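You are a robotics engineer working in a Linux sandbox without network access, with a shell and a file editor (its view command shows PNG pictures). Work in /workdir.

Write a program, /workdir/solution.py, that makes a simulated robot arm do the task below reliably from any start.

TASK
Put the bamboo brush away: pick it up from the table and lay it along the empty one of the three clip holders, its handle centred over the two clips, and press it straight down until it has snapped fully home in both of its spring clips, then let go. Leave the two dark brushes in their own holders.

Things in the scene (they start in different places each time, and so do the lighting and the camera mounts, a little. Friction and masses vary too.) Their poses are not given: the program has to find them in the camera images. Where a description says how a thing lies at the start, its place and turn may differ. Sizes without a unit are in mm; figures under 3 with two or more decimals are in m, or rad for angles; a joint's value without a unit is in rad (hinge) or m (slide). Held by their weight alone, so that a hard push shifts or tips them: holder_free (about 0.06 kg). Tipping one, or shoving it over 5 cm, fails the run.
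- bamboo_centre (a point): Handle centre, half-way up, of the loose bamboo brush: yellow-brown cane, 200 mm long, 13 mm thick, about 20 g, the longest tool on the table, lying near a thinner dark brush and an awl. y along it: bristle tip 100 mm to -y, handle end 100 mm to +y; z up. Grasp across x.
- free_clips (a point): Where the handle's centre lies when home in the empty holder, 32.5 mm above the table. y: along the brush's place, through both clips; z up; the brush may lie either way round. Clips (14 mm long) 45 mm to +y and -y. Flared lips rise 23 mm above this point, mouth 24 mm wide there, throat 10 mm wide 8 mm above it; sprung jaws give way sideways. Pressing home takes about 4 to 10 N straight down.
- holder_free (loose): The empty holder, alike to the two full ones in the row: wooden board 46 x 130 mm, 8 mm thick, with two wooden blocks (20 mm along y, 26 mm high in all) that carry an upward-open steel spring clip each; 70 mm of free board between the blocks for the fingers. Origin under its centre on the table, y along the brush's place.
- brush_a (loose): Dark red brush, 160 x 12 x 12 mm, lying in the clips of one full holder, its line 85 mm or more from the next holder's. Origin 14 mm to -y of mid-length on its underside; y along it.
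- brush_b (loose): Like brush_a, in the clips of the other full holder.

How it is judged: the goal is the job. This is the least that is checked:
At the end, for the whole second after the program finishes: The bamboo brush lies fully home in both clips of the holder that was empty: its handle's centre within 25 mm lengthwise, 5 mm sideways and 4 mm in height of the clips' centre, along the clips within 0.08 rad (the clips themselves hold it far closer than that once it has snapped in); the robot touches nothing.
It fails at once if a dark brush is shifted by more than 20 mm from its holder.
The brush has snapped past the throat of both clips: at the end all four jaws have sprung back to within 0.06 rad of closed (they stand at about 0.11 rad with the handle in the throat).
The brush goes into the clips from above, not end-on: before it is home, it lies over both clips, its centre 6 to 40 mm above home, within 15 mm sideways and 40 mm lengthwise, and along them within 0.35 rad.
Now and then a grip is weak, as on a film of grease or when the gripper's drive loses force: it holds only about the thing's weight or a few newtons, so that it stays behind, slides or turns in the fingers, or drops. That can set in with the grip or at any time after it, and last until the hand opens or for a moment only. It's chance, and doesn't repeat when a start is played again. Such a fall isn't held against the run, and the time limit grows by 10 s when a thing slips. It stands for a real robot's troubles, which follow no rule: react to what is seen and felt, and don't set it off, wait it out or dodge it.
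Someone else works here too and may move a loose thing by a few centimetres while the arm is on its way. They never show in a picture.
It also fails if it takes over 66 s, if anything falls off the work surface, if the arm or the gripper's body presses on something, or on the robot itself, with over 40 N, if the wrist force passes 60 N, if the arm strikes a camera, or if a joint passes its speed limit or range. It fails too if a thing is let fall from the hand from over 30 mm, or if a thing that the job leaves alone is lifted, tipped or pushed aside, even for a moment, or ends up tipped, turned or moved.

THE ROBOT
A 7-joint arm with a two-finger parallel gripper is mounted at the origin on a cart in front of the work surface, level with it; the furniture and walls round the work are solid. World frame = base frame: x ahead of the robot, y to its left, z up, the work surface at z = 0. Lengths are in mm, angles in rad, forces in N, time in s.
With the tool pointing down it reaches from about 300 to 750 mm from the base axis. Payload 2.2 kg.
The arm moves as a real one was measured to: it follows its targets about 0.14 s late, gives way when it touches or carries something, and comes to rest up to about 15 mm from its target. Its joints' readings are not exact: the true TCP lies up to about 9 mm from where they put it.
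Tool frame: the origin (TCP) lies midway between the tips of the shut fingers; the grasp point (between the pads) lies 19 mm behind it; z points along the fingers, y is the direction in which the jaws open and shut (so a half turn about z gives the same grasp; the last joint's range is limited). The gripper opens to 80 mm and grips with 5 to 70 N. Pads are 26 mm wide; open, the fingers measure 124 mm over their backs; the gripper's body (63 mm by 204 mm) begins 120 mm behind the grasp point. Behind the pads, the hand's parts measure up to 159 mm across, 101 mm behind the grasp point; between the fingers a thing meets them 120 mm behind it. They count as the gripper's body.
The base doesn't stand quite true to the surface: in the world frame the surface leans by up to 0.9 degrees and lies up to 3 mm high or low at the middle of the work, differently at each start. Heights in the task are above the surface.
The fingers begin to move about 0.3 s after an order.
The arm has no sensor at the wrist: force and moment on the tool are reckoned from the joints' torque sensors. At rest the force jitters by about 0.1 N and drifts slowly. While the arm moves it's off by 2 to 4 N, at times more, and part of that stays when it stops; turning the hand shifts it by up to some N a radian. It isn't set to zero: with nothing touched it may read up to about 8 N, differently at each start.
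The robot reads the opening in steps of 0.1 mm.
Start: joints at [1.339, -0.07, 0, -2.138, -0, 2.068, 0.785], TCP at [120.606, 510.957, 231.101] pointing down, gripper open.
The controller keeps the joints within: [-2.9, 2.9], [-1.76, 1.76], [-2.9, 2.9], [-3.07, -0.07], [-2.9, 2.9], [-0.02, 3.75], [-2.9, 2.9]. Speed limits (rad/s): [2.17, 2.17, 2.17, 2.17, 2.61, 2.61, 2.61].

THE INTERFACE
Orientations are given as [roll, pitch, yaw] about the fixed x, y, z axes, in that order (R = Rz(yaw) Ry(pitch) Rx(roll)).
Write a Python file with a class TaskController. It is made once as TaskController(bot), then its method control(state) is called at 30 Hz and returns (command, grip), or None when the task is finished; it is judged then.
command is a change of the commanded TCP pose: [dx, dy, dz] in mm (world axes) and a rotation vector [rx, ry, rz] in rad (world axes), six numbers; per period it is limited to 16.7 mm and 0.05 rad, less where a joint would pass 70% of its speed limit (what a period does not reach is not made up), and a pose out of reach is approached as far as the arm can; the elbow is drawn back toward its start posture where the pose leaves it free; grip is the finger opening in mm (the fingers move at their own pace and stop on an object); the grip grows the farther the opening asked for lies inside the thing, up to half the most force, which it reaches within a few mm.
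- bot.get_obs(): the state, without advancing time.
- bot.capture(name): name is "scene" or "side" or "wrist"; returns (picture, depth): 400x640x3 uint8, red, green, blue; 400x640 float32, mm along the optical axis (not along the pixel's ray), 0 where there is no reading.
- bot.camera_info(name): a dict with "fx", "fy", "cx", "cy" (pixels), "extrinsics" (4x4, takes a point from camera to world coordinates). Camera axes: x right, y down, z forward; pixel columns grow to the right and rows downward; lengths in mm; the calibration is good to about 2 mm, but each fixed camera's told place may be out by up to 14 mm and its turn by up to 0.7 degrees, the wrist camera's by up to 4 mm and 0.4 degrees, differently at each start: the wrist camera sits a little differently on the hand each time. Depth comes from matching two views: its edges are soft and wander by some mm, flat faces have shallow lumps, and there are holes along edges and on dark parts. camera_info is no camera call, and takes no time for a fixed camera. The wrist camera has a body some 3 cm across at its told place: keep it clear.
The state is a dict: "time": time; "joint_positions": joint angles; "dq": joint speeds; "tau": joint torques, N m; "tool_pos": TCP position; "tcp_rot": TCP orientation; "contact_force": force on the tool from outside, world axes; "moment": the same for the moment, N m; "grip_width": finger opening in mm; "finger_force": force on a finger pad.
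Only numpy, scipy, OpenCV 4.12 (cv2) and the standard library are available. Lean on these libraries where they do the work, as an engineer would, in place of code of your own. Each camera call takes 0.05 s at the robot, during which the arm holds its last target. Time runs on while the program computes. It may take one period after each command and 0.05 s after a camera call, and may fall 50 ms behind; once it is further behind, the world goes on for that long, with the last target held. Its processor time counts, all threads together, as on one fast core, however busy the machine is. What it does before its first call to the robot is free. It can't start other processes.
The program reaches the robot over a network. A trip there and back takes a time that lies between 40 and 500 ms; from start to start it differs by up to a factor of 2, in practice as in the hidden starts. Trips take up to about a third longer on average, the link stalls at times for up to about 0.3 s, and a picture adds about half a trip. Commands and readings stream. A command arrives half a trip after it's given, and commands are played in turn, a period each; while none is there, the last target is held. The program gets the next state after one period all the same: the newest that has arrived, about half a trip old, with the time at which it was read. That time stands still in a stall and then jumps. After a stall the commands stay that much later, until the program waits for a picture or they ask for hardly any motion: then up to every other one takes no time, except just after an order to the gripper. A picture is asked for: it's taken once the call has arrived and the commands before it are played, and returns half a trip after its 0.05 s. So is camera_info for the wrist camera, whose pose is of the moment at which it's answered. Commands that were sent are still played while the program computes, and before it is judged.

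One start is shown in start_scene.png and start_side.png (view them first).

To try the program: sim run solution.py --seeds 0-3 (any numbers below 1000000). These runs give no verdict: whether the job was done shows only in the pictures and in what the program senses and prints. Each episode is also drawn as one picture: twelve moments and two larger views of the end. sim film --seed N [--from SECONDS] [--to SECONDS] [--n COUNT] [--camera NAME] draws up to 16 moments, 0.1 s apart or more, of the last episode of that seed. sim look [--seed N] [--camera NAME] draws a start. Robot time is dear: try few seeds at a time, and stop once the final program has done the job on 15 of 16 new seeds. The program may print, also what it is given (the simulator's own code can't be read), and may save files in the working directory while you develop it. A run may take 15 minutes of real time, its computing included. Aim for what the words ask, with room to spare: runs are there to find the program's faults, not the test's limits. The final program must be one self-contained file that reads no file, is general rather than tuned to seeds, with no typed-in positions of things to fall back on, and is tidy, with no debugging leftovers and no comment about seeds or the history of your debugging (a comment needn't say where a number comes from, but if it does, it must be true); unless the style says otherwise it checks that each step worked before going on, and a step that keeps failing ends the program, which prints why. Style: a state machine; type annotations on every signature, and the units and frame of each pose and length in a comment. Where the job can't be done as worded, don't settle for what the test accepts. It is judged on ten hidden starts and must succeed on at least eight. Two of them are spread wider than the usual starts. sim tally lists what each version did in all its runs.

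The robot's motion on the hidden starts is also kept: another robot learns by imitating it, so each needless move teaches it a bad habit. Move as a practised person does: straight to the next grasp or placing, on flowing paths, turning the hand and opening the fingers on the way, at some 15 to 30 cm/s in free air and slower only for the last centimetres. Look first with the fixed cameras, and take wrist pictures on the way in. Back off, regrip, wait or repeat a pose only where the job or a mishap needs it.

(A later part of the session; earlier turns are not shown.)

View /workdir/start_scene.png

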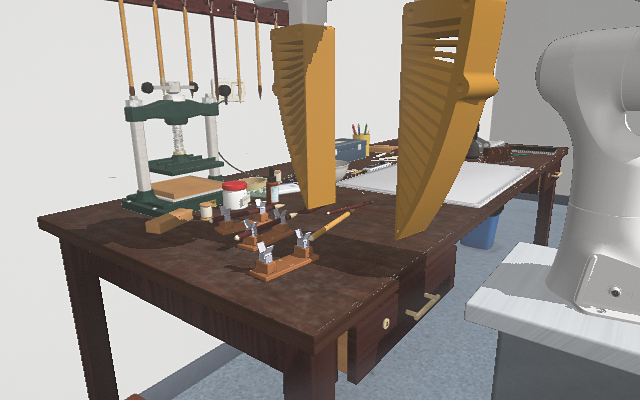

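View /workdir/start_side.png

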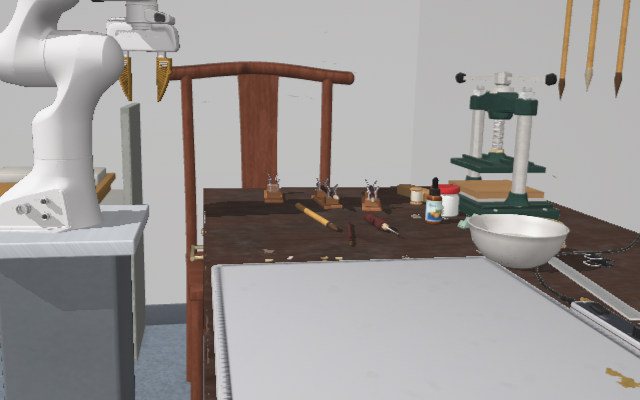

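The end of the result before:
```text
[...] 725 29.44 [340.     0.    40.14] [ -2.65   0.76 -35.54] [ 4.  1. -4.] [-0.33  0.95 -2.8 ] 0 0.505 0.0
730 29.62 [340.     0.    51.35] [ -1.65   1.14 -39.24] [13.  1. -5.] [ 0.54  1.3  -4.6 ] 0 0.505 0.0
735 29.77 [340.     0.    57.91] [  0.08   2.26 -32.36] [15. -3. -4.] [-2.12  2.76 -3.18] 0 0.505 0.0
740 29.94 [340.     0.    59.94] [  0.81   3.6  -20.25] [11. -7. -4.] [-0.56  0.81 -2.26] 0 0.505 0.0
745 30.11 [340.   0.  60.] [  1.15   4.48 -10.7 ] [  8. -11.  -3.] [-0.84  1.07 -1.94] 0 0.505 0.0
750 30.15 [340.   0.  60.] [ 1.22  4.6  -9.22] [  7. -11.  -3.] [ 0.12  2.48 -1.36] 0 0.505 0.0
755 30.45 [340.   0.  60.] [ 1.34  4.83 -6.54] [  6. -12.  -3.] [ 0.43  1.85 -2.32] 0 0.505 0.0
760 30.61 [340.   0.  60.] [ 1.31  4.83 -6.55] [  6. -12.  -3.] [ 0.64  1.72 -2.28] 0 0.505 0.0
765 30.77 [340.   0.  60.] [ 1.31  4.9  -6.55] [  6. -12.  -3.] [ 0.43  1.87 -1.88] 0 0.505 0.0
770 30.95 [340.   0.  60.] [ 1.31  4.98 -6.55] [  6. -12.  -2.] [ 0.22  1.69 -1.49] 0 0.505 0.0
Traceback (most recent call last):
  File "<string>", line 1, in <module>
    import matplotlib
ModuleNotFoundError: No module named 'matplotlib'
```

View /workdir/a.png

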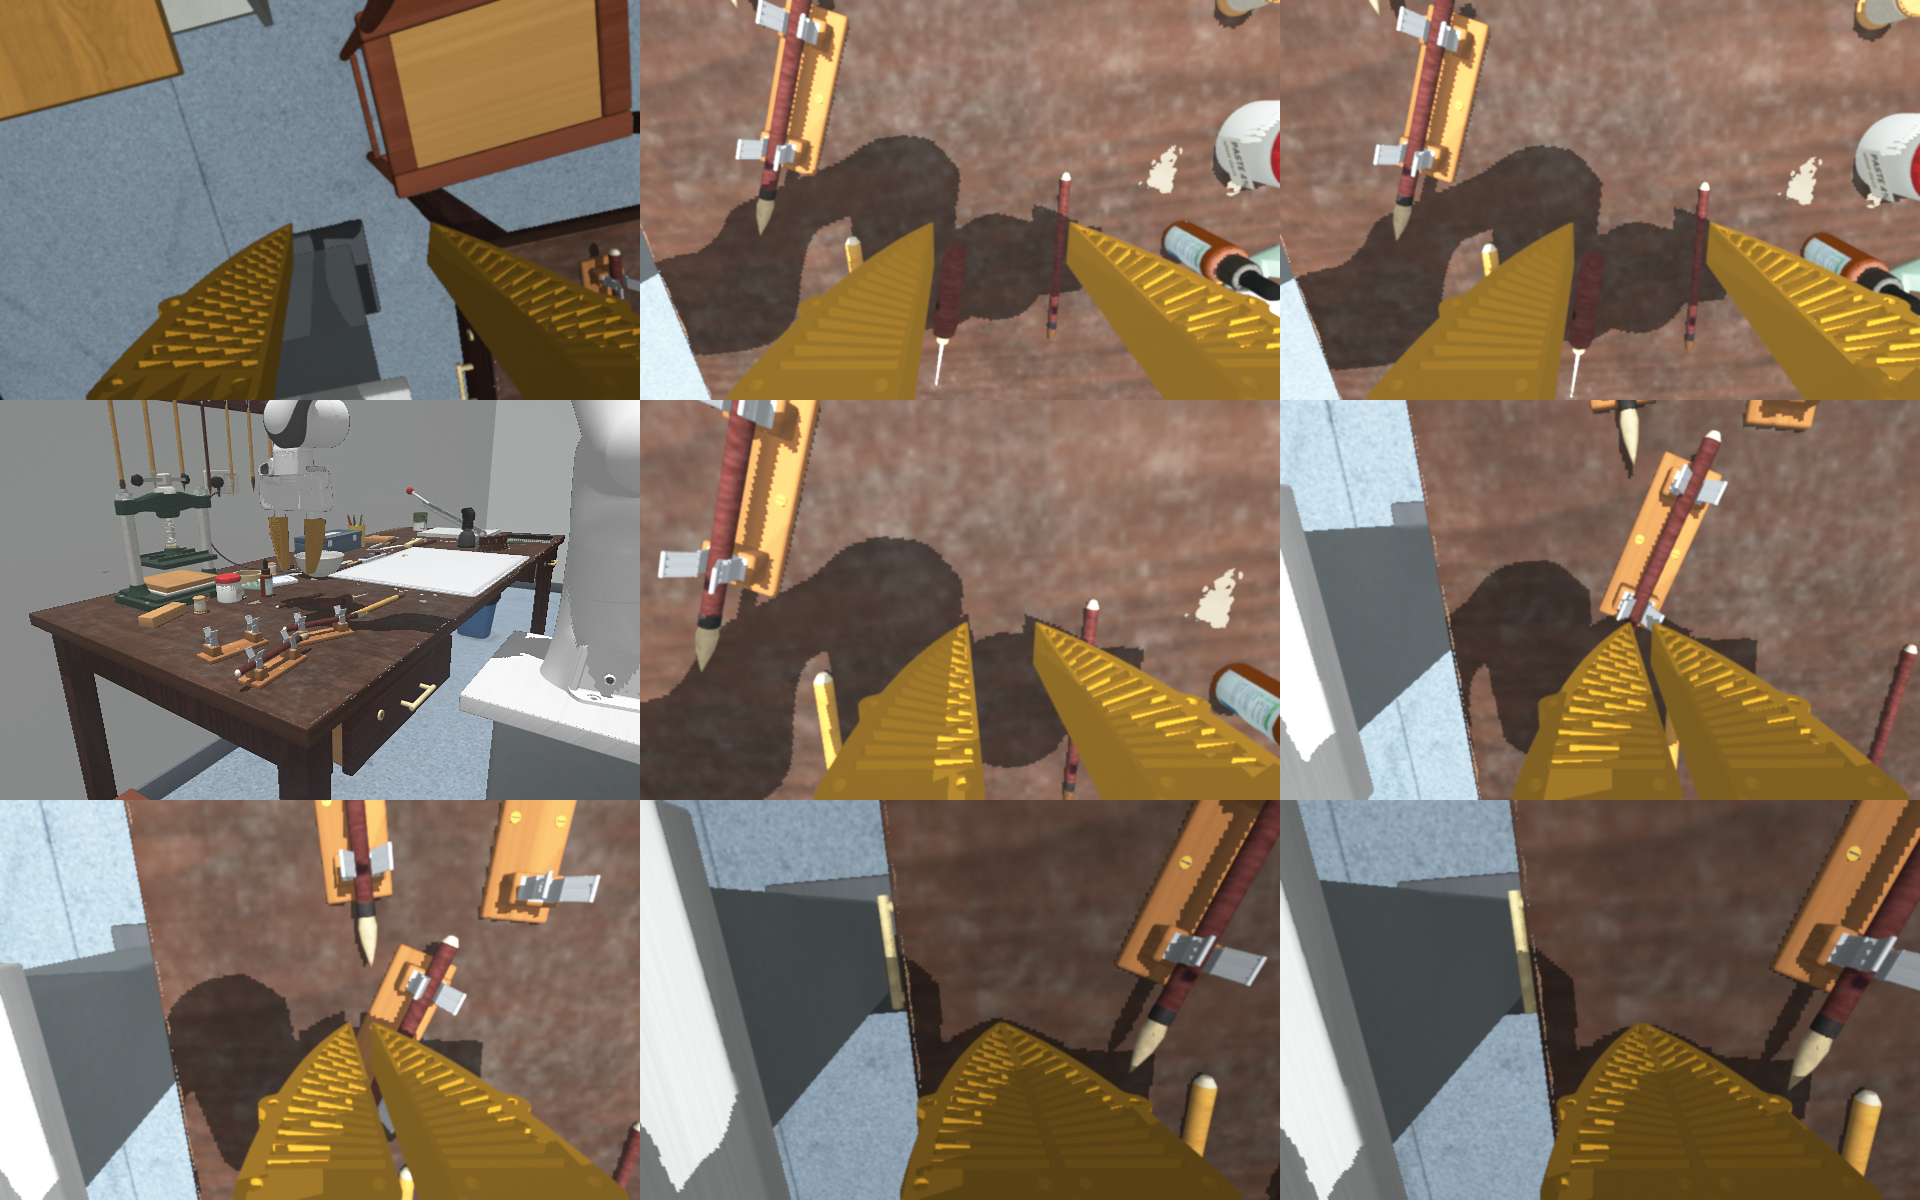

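```bash
cd /workdir; cat > v4.py <<'E'
import pickle,numpy as np,cv2,glob
from scipy.spatial.transform import Rotation as Ro
np.set_printoptions(precision=4,suppress=True,linewidth=200)
log,pics=pickle.load(open('d/e1.pk','rb'))
def cloud(d,ci):
    v,u=np.mgrid[:400,:640]
    p=np.stack([(u-ci['cx'])/ci['fx']*d,(v-ci['cy'])/ci['fy']*d,d],-1)
    E=ci['extrinsics'];return p@E[:3,:3].T+E[:3,3]
rows=[]
for i,(n,(im,d),ci,t0,t1,t2) in enumerate(pics):
    if n!='wrist':continue
    T=np.eye(4);T[:3,:3]=Ro.from_euler('xyz',t2['tcp_rot']).as_matrix();T[:3,3]=t2['tool_pos']
    if i in(0,8):print(np.linalg.inv(T)@ci['extrinsics'])
    print(i,t1['tool_pos']-t0['tool_pos'],t2['tool_pos']-t1['tool_pos'],d[d>0].min())
    if i==0: continue
    P=cloud(d,ci);m=(d>0)&(abs(P[...,2])<15)&(P[...,0]>290)
    p=P[m];k=np.ones(len(p),bool);A=np.c_[p[:,0]-340,p[:,1],np.ones(len(p))]
    for th in [10,5,3,2]:
        c=np.linalg.lstsq(A[k],p[k,2],rcond=None)[0];k=abs(A@c-p[:,2])<th
    print('  ',c,(A@c-p[:,2])[k].std(),k.mean())
    if i in (2,4,6,8):
        h=P[...,2]-c[0]*(P[...,0]-340)-c[1]*P[...,1]-c[2]
        a=cv2.applyColorMap(np.clip((h+10)*255/70,0,255).astype('u1'),cv2.COLORMAP_TURBO);a[d==0]=0
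        L=np.log(im.astype('f4')+1)
        b=cv2.applyColorMap(np.clip((L[...,1]-L[...,2])*255/1.2,0,255).astype('u1'),cv2.COLORMAP_TURBO)
        e=cv2.applyColorMap(np.clip((L[...,0]-L[...,1])*255/.8,0,255).astype('u1'),cv2.COLORMAP_TURBO)
        rows.append(np.hstack([a,b,e]))
cv2.imwrite('a.png',np.vstack(rows))
r=[]
for f in sorted(glob.glob('d/p_*.pk')):
    o=pickle.load(open(f,'rb'));(im,d),ci=o['wrist']
    r.append(cv2.resize(im[190:290,240:480],None,fx=3,fy=3,interpolation=0))
    ci=dict(ci);T=np.eye(4);T[:3,:3]=Ro.from_euler('xyz',o['st']['tcp_rot']).as_matrix();T[:3,3]=o['st']['tool_pos']
    ci['extrinsics']=np.linalg.inv(T)@ci['extrinsics'];P=cloud(d,ci)
    print([ (P[v,u].round(1) if d[v,u]>0 else None) for u,v in [(275,250),(250,280),(220,320),(450,260),(480,300),(520,350)]])
cv2.imwrite('b.png',np.vstack([np.hstack(r[i:i+2]) for i in (0,2,4)])[...,::-1])
E
python3 v4.py
```

View /workdir/a.png

View /workdir/b.png

```text
[[   0.0002   -0.9676   -0.2525   73.498 ]
 [   1.        0.0002    0.0001  -24.3894]
 [  -0.0001   -0.2525    0.9676 -185.0962]
 [   0.        0.        0.        1.    ]]
0 [0.0011 0.005  0.0018] [ 0.0018  0.0004 -0.0028] 74.40798
1 [ 8.8289 -3.7918 -2.5089] [0.227  0.6823 0.0333] 74.30755
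   [0.0012 0.008  5.3122] 0.7136464579142906 0.9437782345376405
2 [ 0.4535 -0.2969 -0.8758] [0.1549 0.0374 0.0352] 74.44531
   [0.001  0.0024 5.137 ] 0.7091195080255783 0.9415704601088803
4 [ 0.0051  0.0035 -0.5489] [ 0.0064  0.0183 -0.0439] 73.92058
   [0.0015 0.0021 5.1087] 0.6647969126144893 0.9386740104402154
5 [-0.0424  0.5719  0.0016] [-0.0069  0.0236 -0.0009] 74.27634
   [0.0017 0.0025 5.0414] 0.7017831967131387 0.9261440120323369
6 [ 0.0376 -0.1079  0.01  ] [-0.011   0.0342 -0.002 ] 74.164505
   [0.0023 0.0041 5.2923] 0.6910636518099715 0.9031294104660607
7 [-0.0023  0.0037 -0.0027] [0.0042 0.0031 0.0027] 73.99956
   [0.0012 0.0043 4.6703] 0.6639072290447814 0.8767453361251697
[[   0.0002   -0.9676   -0.2525   73.4999]
 [   1.        0.0001    0.0001  -24.3837]
 [  -0.0001   -0.2525    0.9676 -185.1017]
 [   0.        0.        0.        1.    ]]
8 [ 0.0001  0.0025 -0.0023] [-0.0062 -0.0006 -0.0027] 73.86431
   [0.0019 0.0052 4.6146] 0.6582266246670427 0.8594451432135881
[array([  7.7, -44.8, -36.8]), array([  8.7, -50.7, -67.7]), None, array([  1.9,  40.5, -35.8]), array([ -0.7,  40.9, -66.6]), array([ -1.9,  41.1, -93.8])]
[array([  9.6, -44.2, -41.3]), array([  9.8, -50.2, -69.8]), array([ 10.4, -54.4, -95.5]), array([  4.9,  37.8, -41.9]), array([  3.2,  37.4, -72.8]), array([  2.7,  37.1, -99.3])]
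[array([  7. , -45. , -35.4]), array([  9. , -50.6, -68.2]), array([  8.7, -55.2, -93.1]), array([  0.7,  41.5, -33.3]), array([ -0.9,  41. , -66.3]), array([ -2.6,  41.7, -92.9])]
[array([ 10.7, -43.8, -43.7]), array([ 10.7, -49.9, -71.2]), array([ 11.1, -54.1, -96.6]), array([  1.7,  40.6, -35.4]), array([  0.3,  39.9, -68.3]), array([ -2.2,  41.3, -93.5])]
[array([ 11.3, -43.6, -45.1]), array([ 11.2, -49.7, -72.3]), array([ 11.4, -53.9, -96.9]), array([  3. ,  39.5, -38. ]), array([ -0.4,  40.6, -67.1]), array([ -1.2,  40.5, -94.6])]
[array([ 14.1, -42.8, -51.3]), array([ 14.2, -48.5, -77.7]), array([  14. ,  -52.7, -100.6]), array([  1.2,  41.1, -34.2]), array([ -1. ,  41.1, -66.2]), array([ -2.8,  41.8, -92.7])]
```

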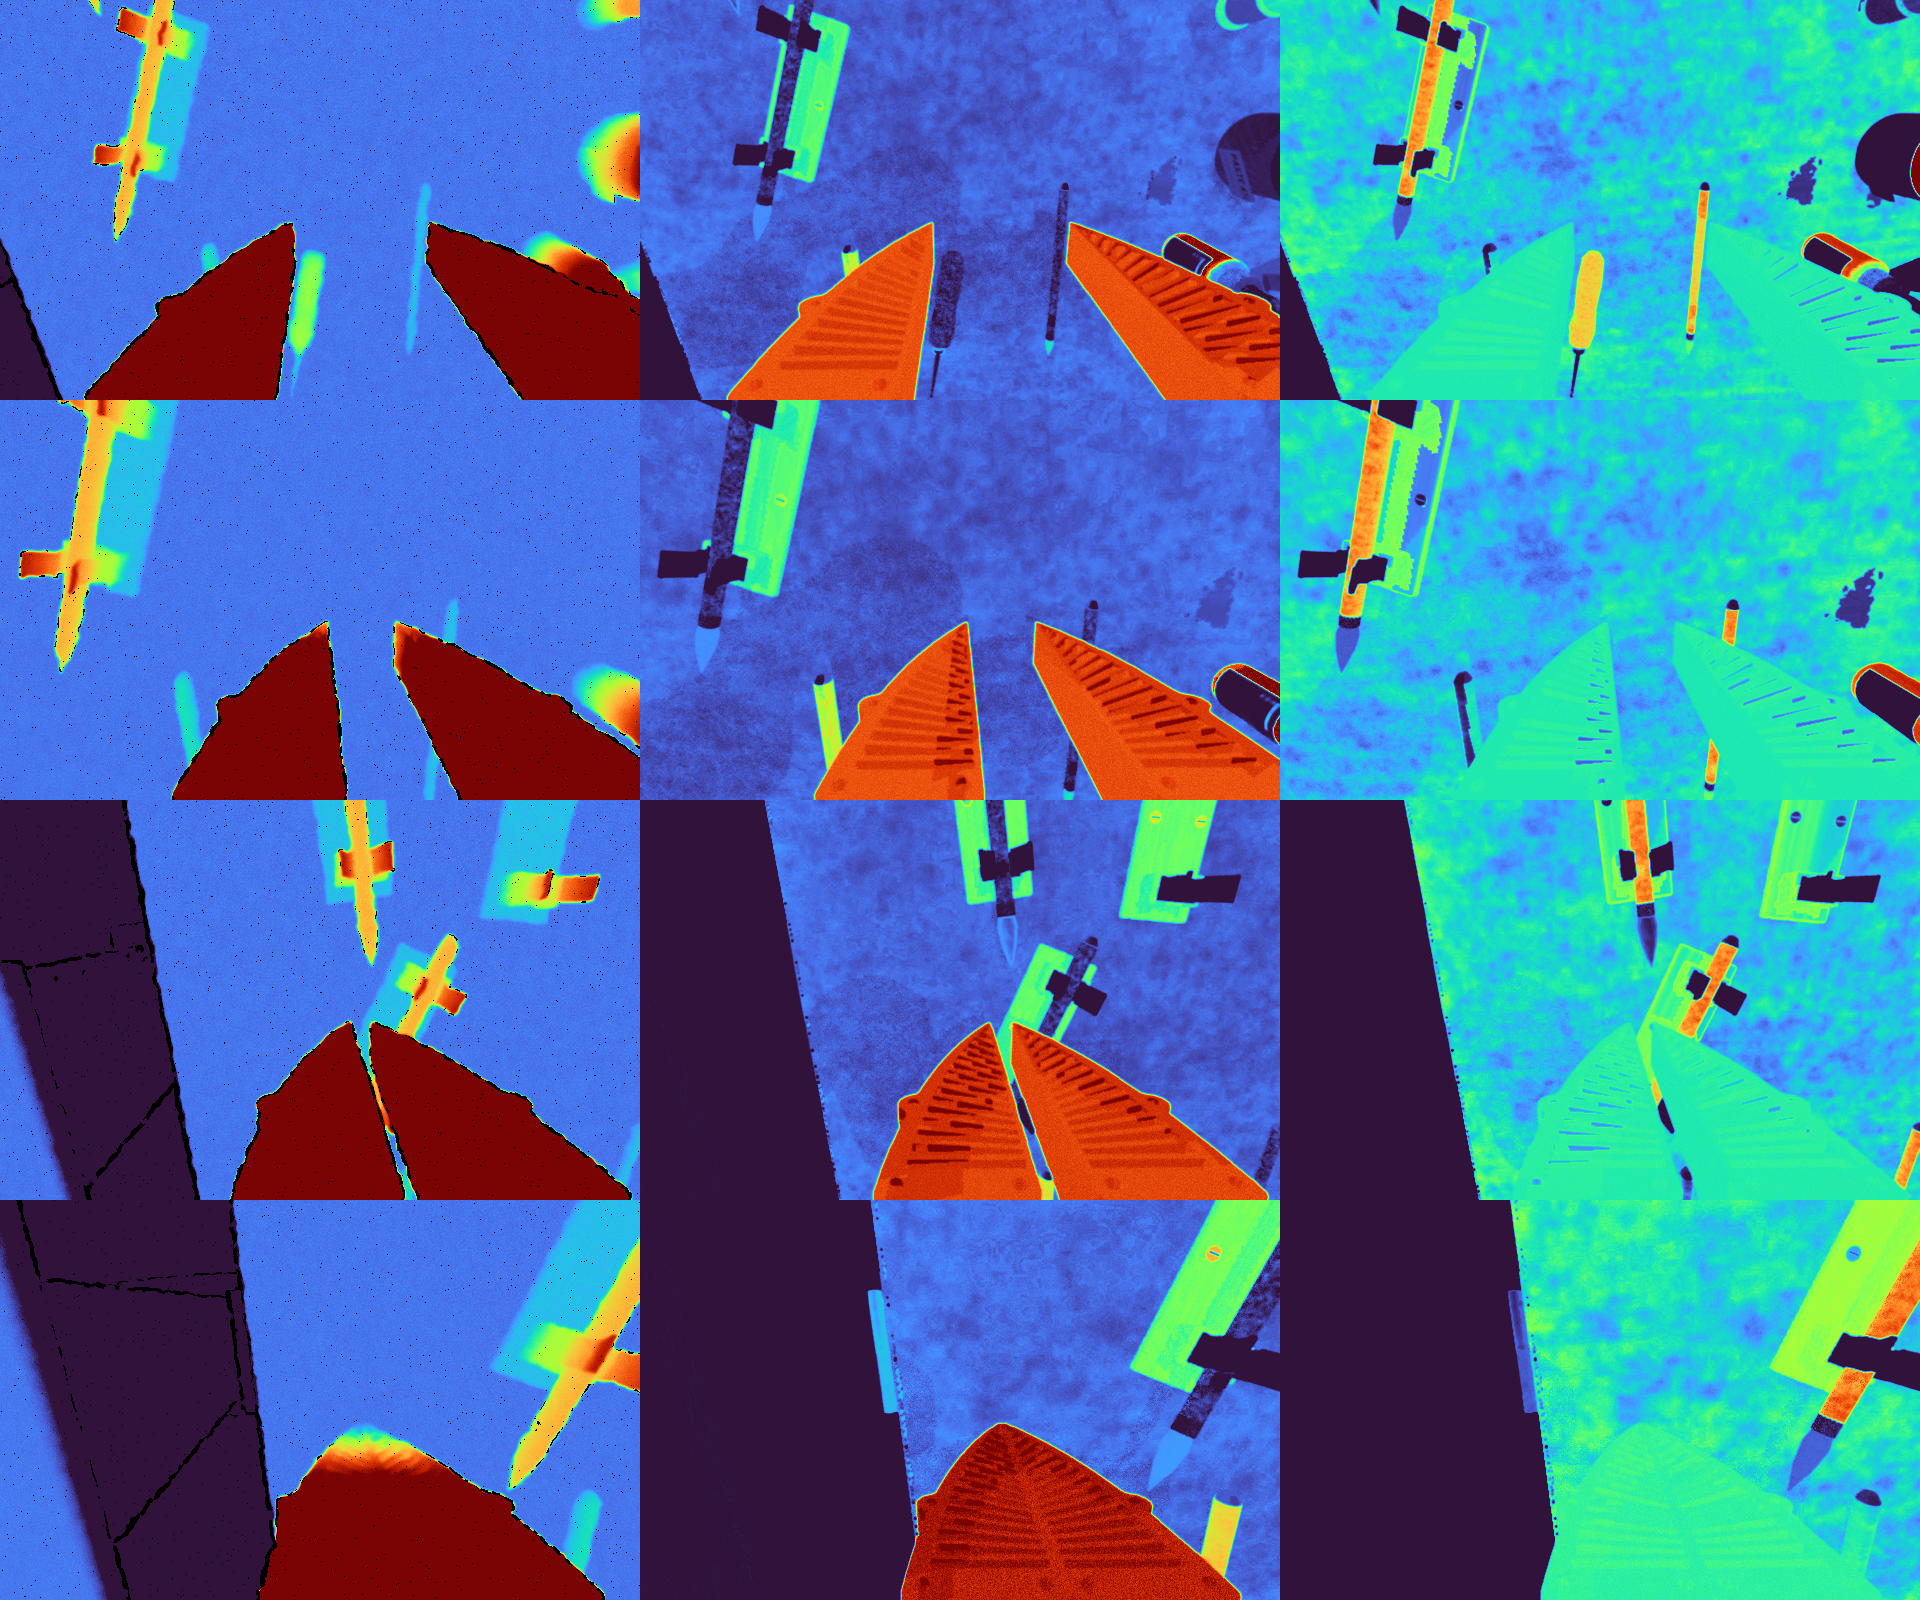

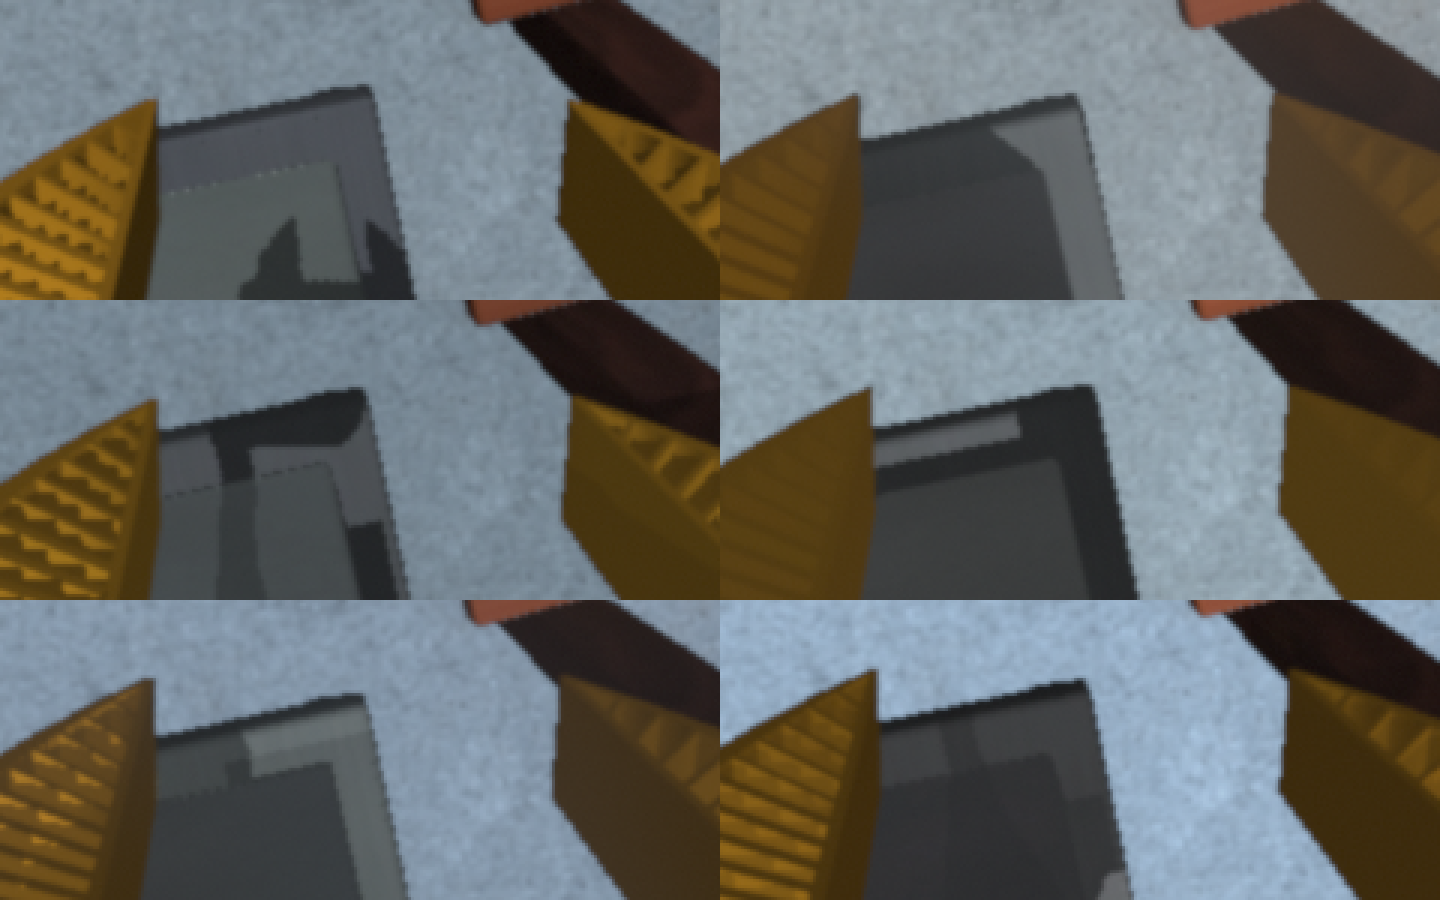

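```bash
cd /workdir; cat > kin.py <<'E'
import numpy as np
from scipy.spatial.transform import Rotation as Ro
DH=[(0,333,0),(0,0,-1),(0,316,1),(82.5,0,1),(-82.5,384,-1),(0,0,1),(88,0,1)]
def fk(q,L=0):
    T=np.eye(4);Z=[];O=[]
    for (a,d,al),t in zip(DH,q):
        A=np.eye(4);A[:3,:3]=Ro.from_euler('x',al*np.pi/2).as_matrix();A[0,3]=a
        B=np.eye(4);B[:3,:3]=Ro.from_euler('z',t).as_matrix();B[2,3]=d
        T=T@A@B;Z.append(T[:3,2]);O.append(T[:3,3])
    p=T[:3,3]+T[:3,2]*L
    J=np.array([np.r_[np.cross(z,p-o)/1000,z] for z,o in zip(Z,O)]).T
    return p,T,J
if __name__=='__main__':
    import pickle
    np.set_printoptions(precision=2,suppress=True,linewidth=200)
    log,pics=pickle.load(open('d/e1.pk','rb'))
    st=log[690][0];q=st['joint_positions'];p,T,_=fk(q);v=T[:3,:3].T@(st['tool_pos']-p);print(v,q)
    L=v[2]
    for i in (690,120,300):
      q=log[i][0]['joint_positions']
      J=fk(q,L)[2];Jf=fk(q,107)[2]
      for Jx in (J,Jf):
       for kx in ([750]*3+[15]*3,[400]*3+[15]*3):
        K=np.diag([40,30,50,25,35,25,10.])+Jx.T@np.diag(kx)@Jx
        C=J@np.linalg.inv(K)@J.T
        print(i,C[:,2]*1000,np.linalg.inv(C[:3,:3])[:,2]/1000, C@np.r_[-5.7,-2.5,15.4,0,0,0]*1000)
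    for i in (630,690): print(log[i][0]['moment'],log[i][0]['tau'])
E
python3 kin.py
cat > v5.py <<'E'
import pickle,numpy as np,cv2,glob
np.set_printoptions(precision=2,suppress=True,linewidth=200)
log,pics=pickle.load(open('d/e1.pk','rb'))
E=np.array([[0,-.9676,-.2525,73.5],[1,0,0,-24.39],[0,-.2525,.9676,-185.1]])
n,(im,d),ci,*_=pics[2]
L=np.log(im.astype('f4')+1);y=L[...,1]-L[...,2]
m=(y>.6).astype('u1');cs,_=cv2.findContours(m,0,1)
for c in sorted(cs,key=len)[-2:]:
    a=cv2.approxPolyDP(c,.9,True)[:,0]
    for u,v in a:
        r=E[:,:3]@[(u-ci['cx'])/ci['fx'],(v-ci['cy'])/ci['fy'],1];o=E[:,3]+[4.5,-.5,-1.]
        print(u,v,o+r*(13-o[0])/r[0],o+r*(-13-o[0])/r[0])
E
python3 v5.py
```

```text
[  0.   -0.  312.3] [ 0.11 -0.09 -0.12 -2.92 -0.04  2.83 -0.68]
690 [ 0.26  0.02  0.69  0.25 -0.99 -0.06] [-0.39 -0.04  1.59] [-2.08 -2.05  9.14  4.25 -5.94 -3.52]
690 [ 0.57  0.05  0.99  0.32 -1.65 -0.05] [-0.39 -0.04  1.24] [-1.57 -2.97 11.85  5.28 -9.06 -4.82]
690 [ 0.65  0.07  0.81  0.27 -1.96 -0.02] [-0.47 -0.1   1.61] [-2.67 -1.67  8.65  2.93 -0.33 -1.96]
690 [ 1.13  0.09  1.2   0.35 -2.98 -0.01] [-0.44 -0.07  1.25] [-1.04 -2.51 11.77  4.3  -7.39 -3.42]
120 [ 0.15 -0.    1.1   0.52 -0.86 -0.01] [-0.13  0.    0.93] [-3.56 -3.11 16.12  8.98 -2.75 -2.01]
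120 [ 0.38 -0.    1.82  0.79 -1.66 -0.01] [-0.13  0.    0.58] [-3.46 -5.45 25.94 13.07 -8.42 -3.36]
120 [ 0.42  0.09  1.15  0.47 -1.49  0.04] [-0.18 -0.05  0.94] [-5.55 -2.76 15.15  3.27  6.59  1.26]
120 [ 0.79  0.13  1.94  0.72 -2.61  0.06] [-0.16 -0.03  0.58] [-3.69 -4.63 25.08  7.35 -4.22 -0.06]
300 [ 0.2   0.05  0.95  0.14 -0.95  0.01] [-0.21 -0.05  1.1 ] [-2.85 -2.01 13.39 -0.9  -4.81 -0.61]
300 [ 0.48  0.11  1.48  0.28 -1.72  0.01] [-0.21 -0.05  0.75] [-2.28 -2.78 19.78 -0.62 -9.81 -1.11]
300 [ 0.51  0.11  1.03  0.32 -1.69 -0.01] [-0.27 -0.05  1.11] [-4.51 -3.04 12.65 -4.27  3.89 -0.06]
300 [ 0.96  0.21  1.65  0.55 -2.82 -0.02] [-0.24 -0.05  0.76] [-2.37 -3.51 19.39 -2.66 -6.23 -0.76]
[ 0.23 -0.   -0.06] [ -0.73 -17.35  -0.71  14.72   0.82   2.87  -0.43]
[-0.37  1.9  -0.01] [ -0.24 -15.05  -0.12  13.5    1.11   3.5   -0.4 ]
292 223 [ 13.   -39.8   -1.12] [-13.   -45.76  72.87]
289 223 [ 13.   -41.56  -1.12] [-13.   -48.23  72.87]
253 242 [ 13.   -57.32 -29.89] [-13.   -70.3   32.59]
220 265 [ 13.   -66.73 -55.37] [-13.   -83.47  -3.07]
217 264 [ 13.   -68.3  -54.42] [-13.   -85.66  -1.74]
215 252 [ 13.   -72.87 -41.97] [-13.   -92.06  15.68]
212 254 [ 13.   -73.59 -44.19] [-13.   -93.08  12.58]
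208 254 [ 13.   -75.44 -44.19] [-13.   -95.66  12.58]
209 256 [ 13.   -74.3  -46.34] [-13.   -94.06   9.56]
208 258 [ 13.   -74.09 -48.44] [-13.   -93.77   6.62]
210 261 [ 13.   -72.24 -51.49] [-13.   -91.18   2.36]
209 266 [ 13.   -71.16 -56.3 ] [-13.   -89.67  -4.39]
204 261 [ 13.   -74.88 -51.49] [-13.   -94.88   2.36]
205 259 [ 13.   -75.1  -49.47] [-13.   -95.19   5.18]
203 255 [ 13.   -77.39 -45.27] [-13.   -98.39  11.06]
206 276 [ 13.   -69.6  -65.07] [-13.   -87.48 -16.66]
186 293 [ 13.   -72.76 -77.8 ] [-13.   -91.91 -34.48]
179 296 [ 13.   -74.51 -79.8 ] [-13.   -94.36 -37.29]
170 297 [ 13.   -77.45 -80.46] [-13.   -98.48 -38.2 ]
162 301 [ 13.   -79.16 -83.01] [ -13.   -100.86  -41.77]
159 304 [ 13.   -79.35 -84.85] [ -13.   -101.14  -44.35]
158 308 [ 13.   -78.6  -87.22] [ -13.   -100.08  -47.67]
159 317 [ 13.   -75.96 -92.23] [-13.   -96.38 -54.68]
119 358 [  13.    -78.34 -110.45] [-13.   -99.71 -80.19]
115 364 [  13.    -78.13 -112.63] [-13.   -99.43 -83.24]
92 389 [  13.    -78.89 -120.69] [ -13.   -100.5   -94.53]
87 396 [  13.    -78.75 -122.7 ] [ -13.   -100.29  -97.34]
87 399 [  13.    -78.19 -123.53] [-13.   -99.51 -98.5 ]
273 399 [  13.    -35.16 -123.53] [-13.   -39.27 -98.5 ]
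293 268 [ 13.   -35.17 -58.15] [-13.   -39.28  -6.97]
430 222 [13.   41.85  0.66] [-13.    68.55  75.37]
426 263 [ 13.    22.38 -53.45] [-13.    41.29  -0.39]
443 287 [ 13.    22.43 -73.58] [-13.    41.35 -28.58]
452 297 [ 13.    23.12 -80.46] [-13.    42.33 -38.2 ]
525 399 [  13.     23.15 -123.53] [-13.    42.36 -98.5 ]
639 399 [  13.     49.52 -123.53] [-13.    79.29 -98.5 ]
639 317 [ 13.    78.81 -92.23] [-13.   120.29 -54.68]
637 314 [ 13.    79.67 -90.61] [-13.   121.49 -52.41]
630 310 [ 13.    79.41 -88.37] [-13.   121.13 -49.28]
630 305 [ 13.    82.07 -85.45] [-13.   124.85 -45.2 ]
625 300 [ 13.    83.1  -82.38] [-13.   126.3  -40.89]
611 294 [ 13.    81.53 -78.47] [-13.   124.09 -35.42]
594 293 [ 13.    75.91 -77.8 ] [-13.   116.23 -34.48]
591 290 [ 13.    76.47 -75.73] [-13.   117.01 -31.58]
577 283 [ 13.    75.14 -70.61] [-13.   115.15 -24.42]
572 282 [ 13.    73.78 -69.85] [-13.   113.25 -23.35]
567 278 [ 13.    74.13 -66.7 ] [-13.   113.73 -18.95]
569 271 [ 13.    79.22 -60.82] [-13.   120.87 -10.71]
579 263 [ 13.    88.97 -53.45] [-13.   134.52  -0.39]
591 259 [ 13.    97.36 -49.47] [-13.   146.26   5.18]
596 260 [ 13.    98.77 -50.49] [-13.   148.24   3.76]
550 235 [ 13.    98.79 -20.3 ] [-13.   148.26  46.02]
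543 233 [ 13.    96.99 -17.36] [-13.   145.75  50.14]
533 235 [ 13.    89.75 -20.3 ] [-13.   135.6   46.02]
525 242 [ 13.    79.7  -29.89] [-13.   121.54  32.59]
523 247 [ 13.    74.95 -36.15] [-13.   114.89  23.83]
527 240 [ 13.    82.32 -27.25] [-13.   125.2   36.28]
534 235 [ 13.    90.28 -20.3 ] [-13.   136.35  46.02]
566 253 [ 13.    90.81 -43.09] [-13.   137.09  14.12]
573 259 [ 13.    89.32 -49.47] [-13.   135.01   5.18]
565 266 [ 13.    80.82 -56.3 ] [-13.   123.11  -4.39]
562 273 [ 13.    75.1  -62.56] [-13.   115.09 -13.14]
560 275 [ 13.    73.09 -64.24] [-13.   112.28 -15.5 ]
557 275 [ 13.    71.87 -64.24] [-13.   110.58 -15.5 ]
555 273 [ 13.    72.23 -62.56] [-13.   111.08 -13.14]
552 273 [ 13.    71.01 -62.56] [-13.   109.37 -13.14]
525 260 [ 13.    67.26 -50.49] [-13.   104.12   3.76]
520 256 [ 13.    67.48 -46.34] [-13.   104.43   9.56]
517 256 [ 13.    66.12 -46.34] [-13.   102.52   9.56]
507 251 [ 13.    64.59 -40.84] [-13.   100.39  17.26]
502 250 [ 13.    62.85 -39.69] [-13.    97.95  18.87]
498 247 [ 13.    62.81 -36.15] [-13.    97.89  23.83]
488 244 [ 13.    59.79 -32.45] [-13.    93.66  29.01]
476 238 [ 13.    57.49 -24.54] [-13.    90.44  40.09]
```

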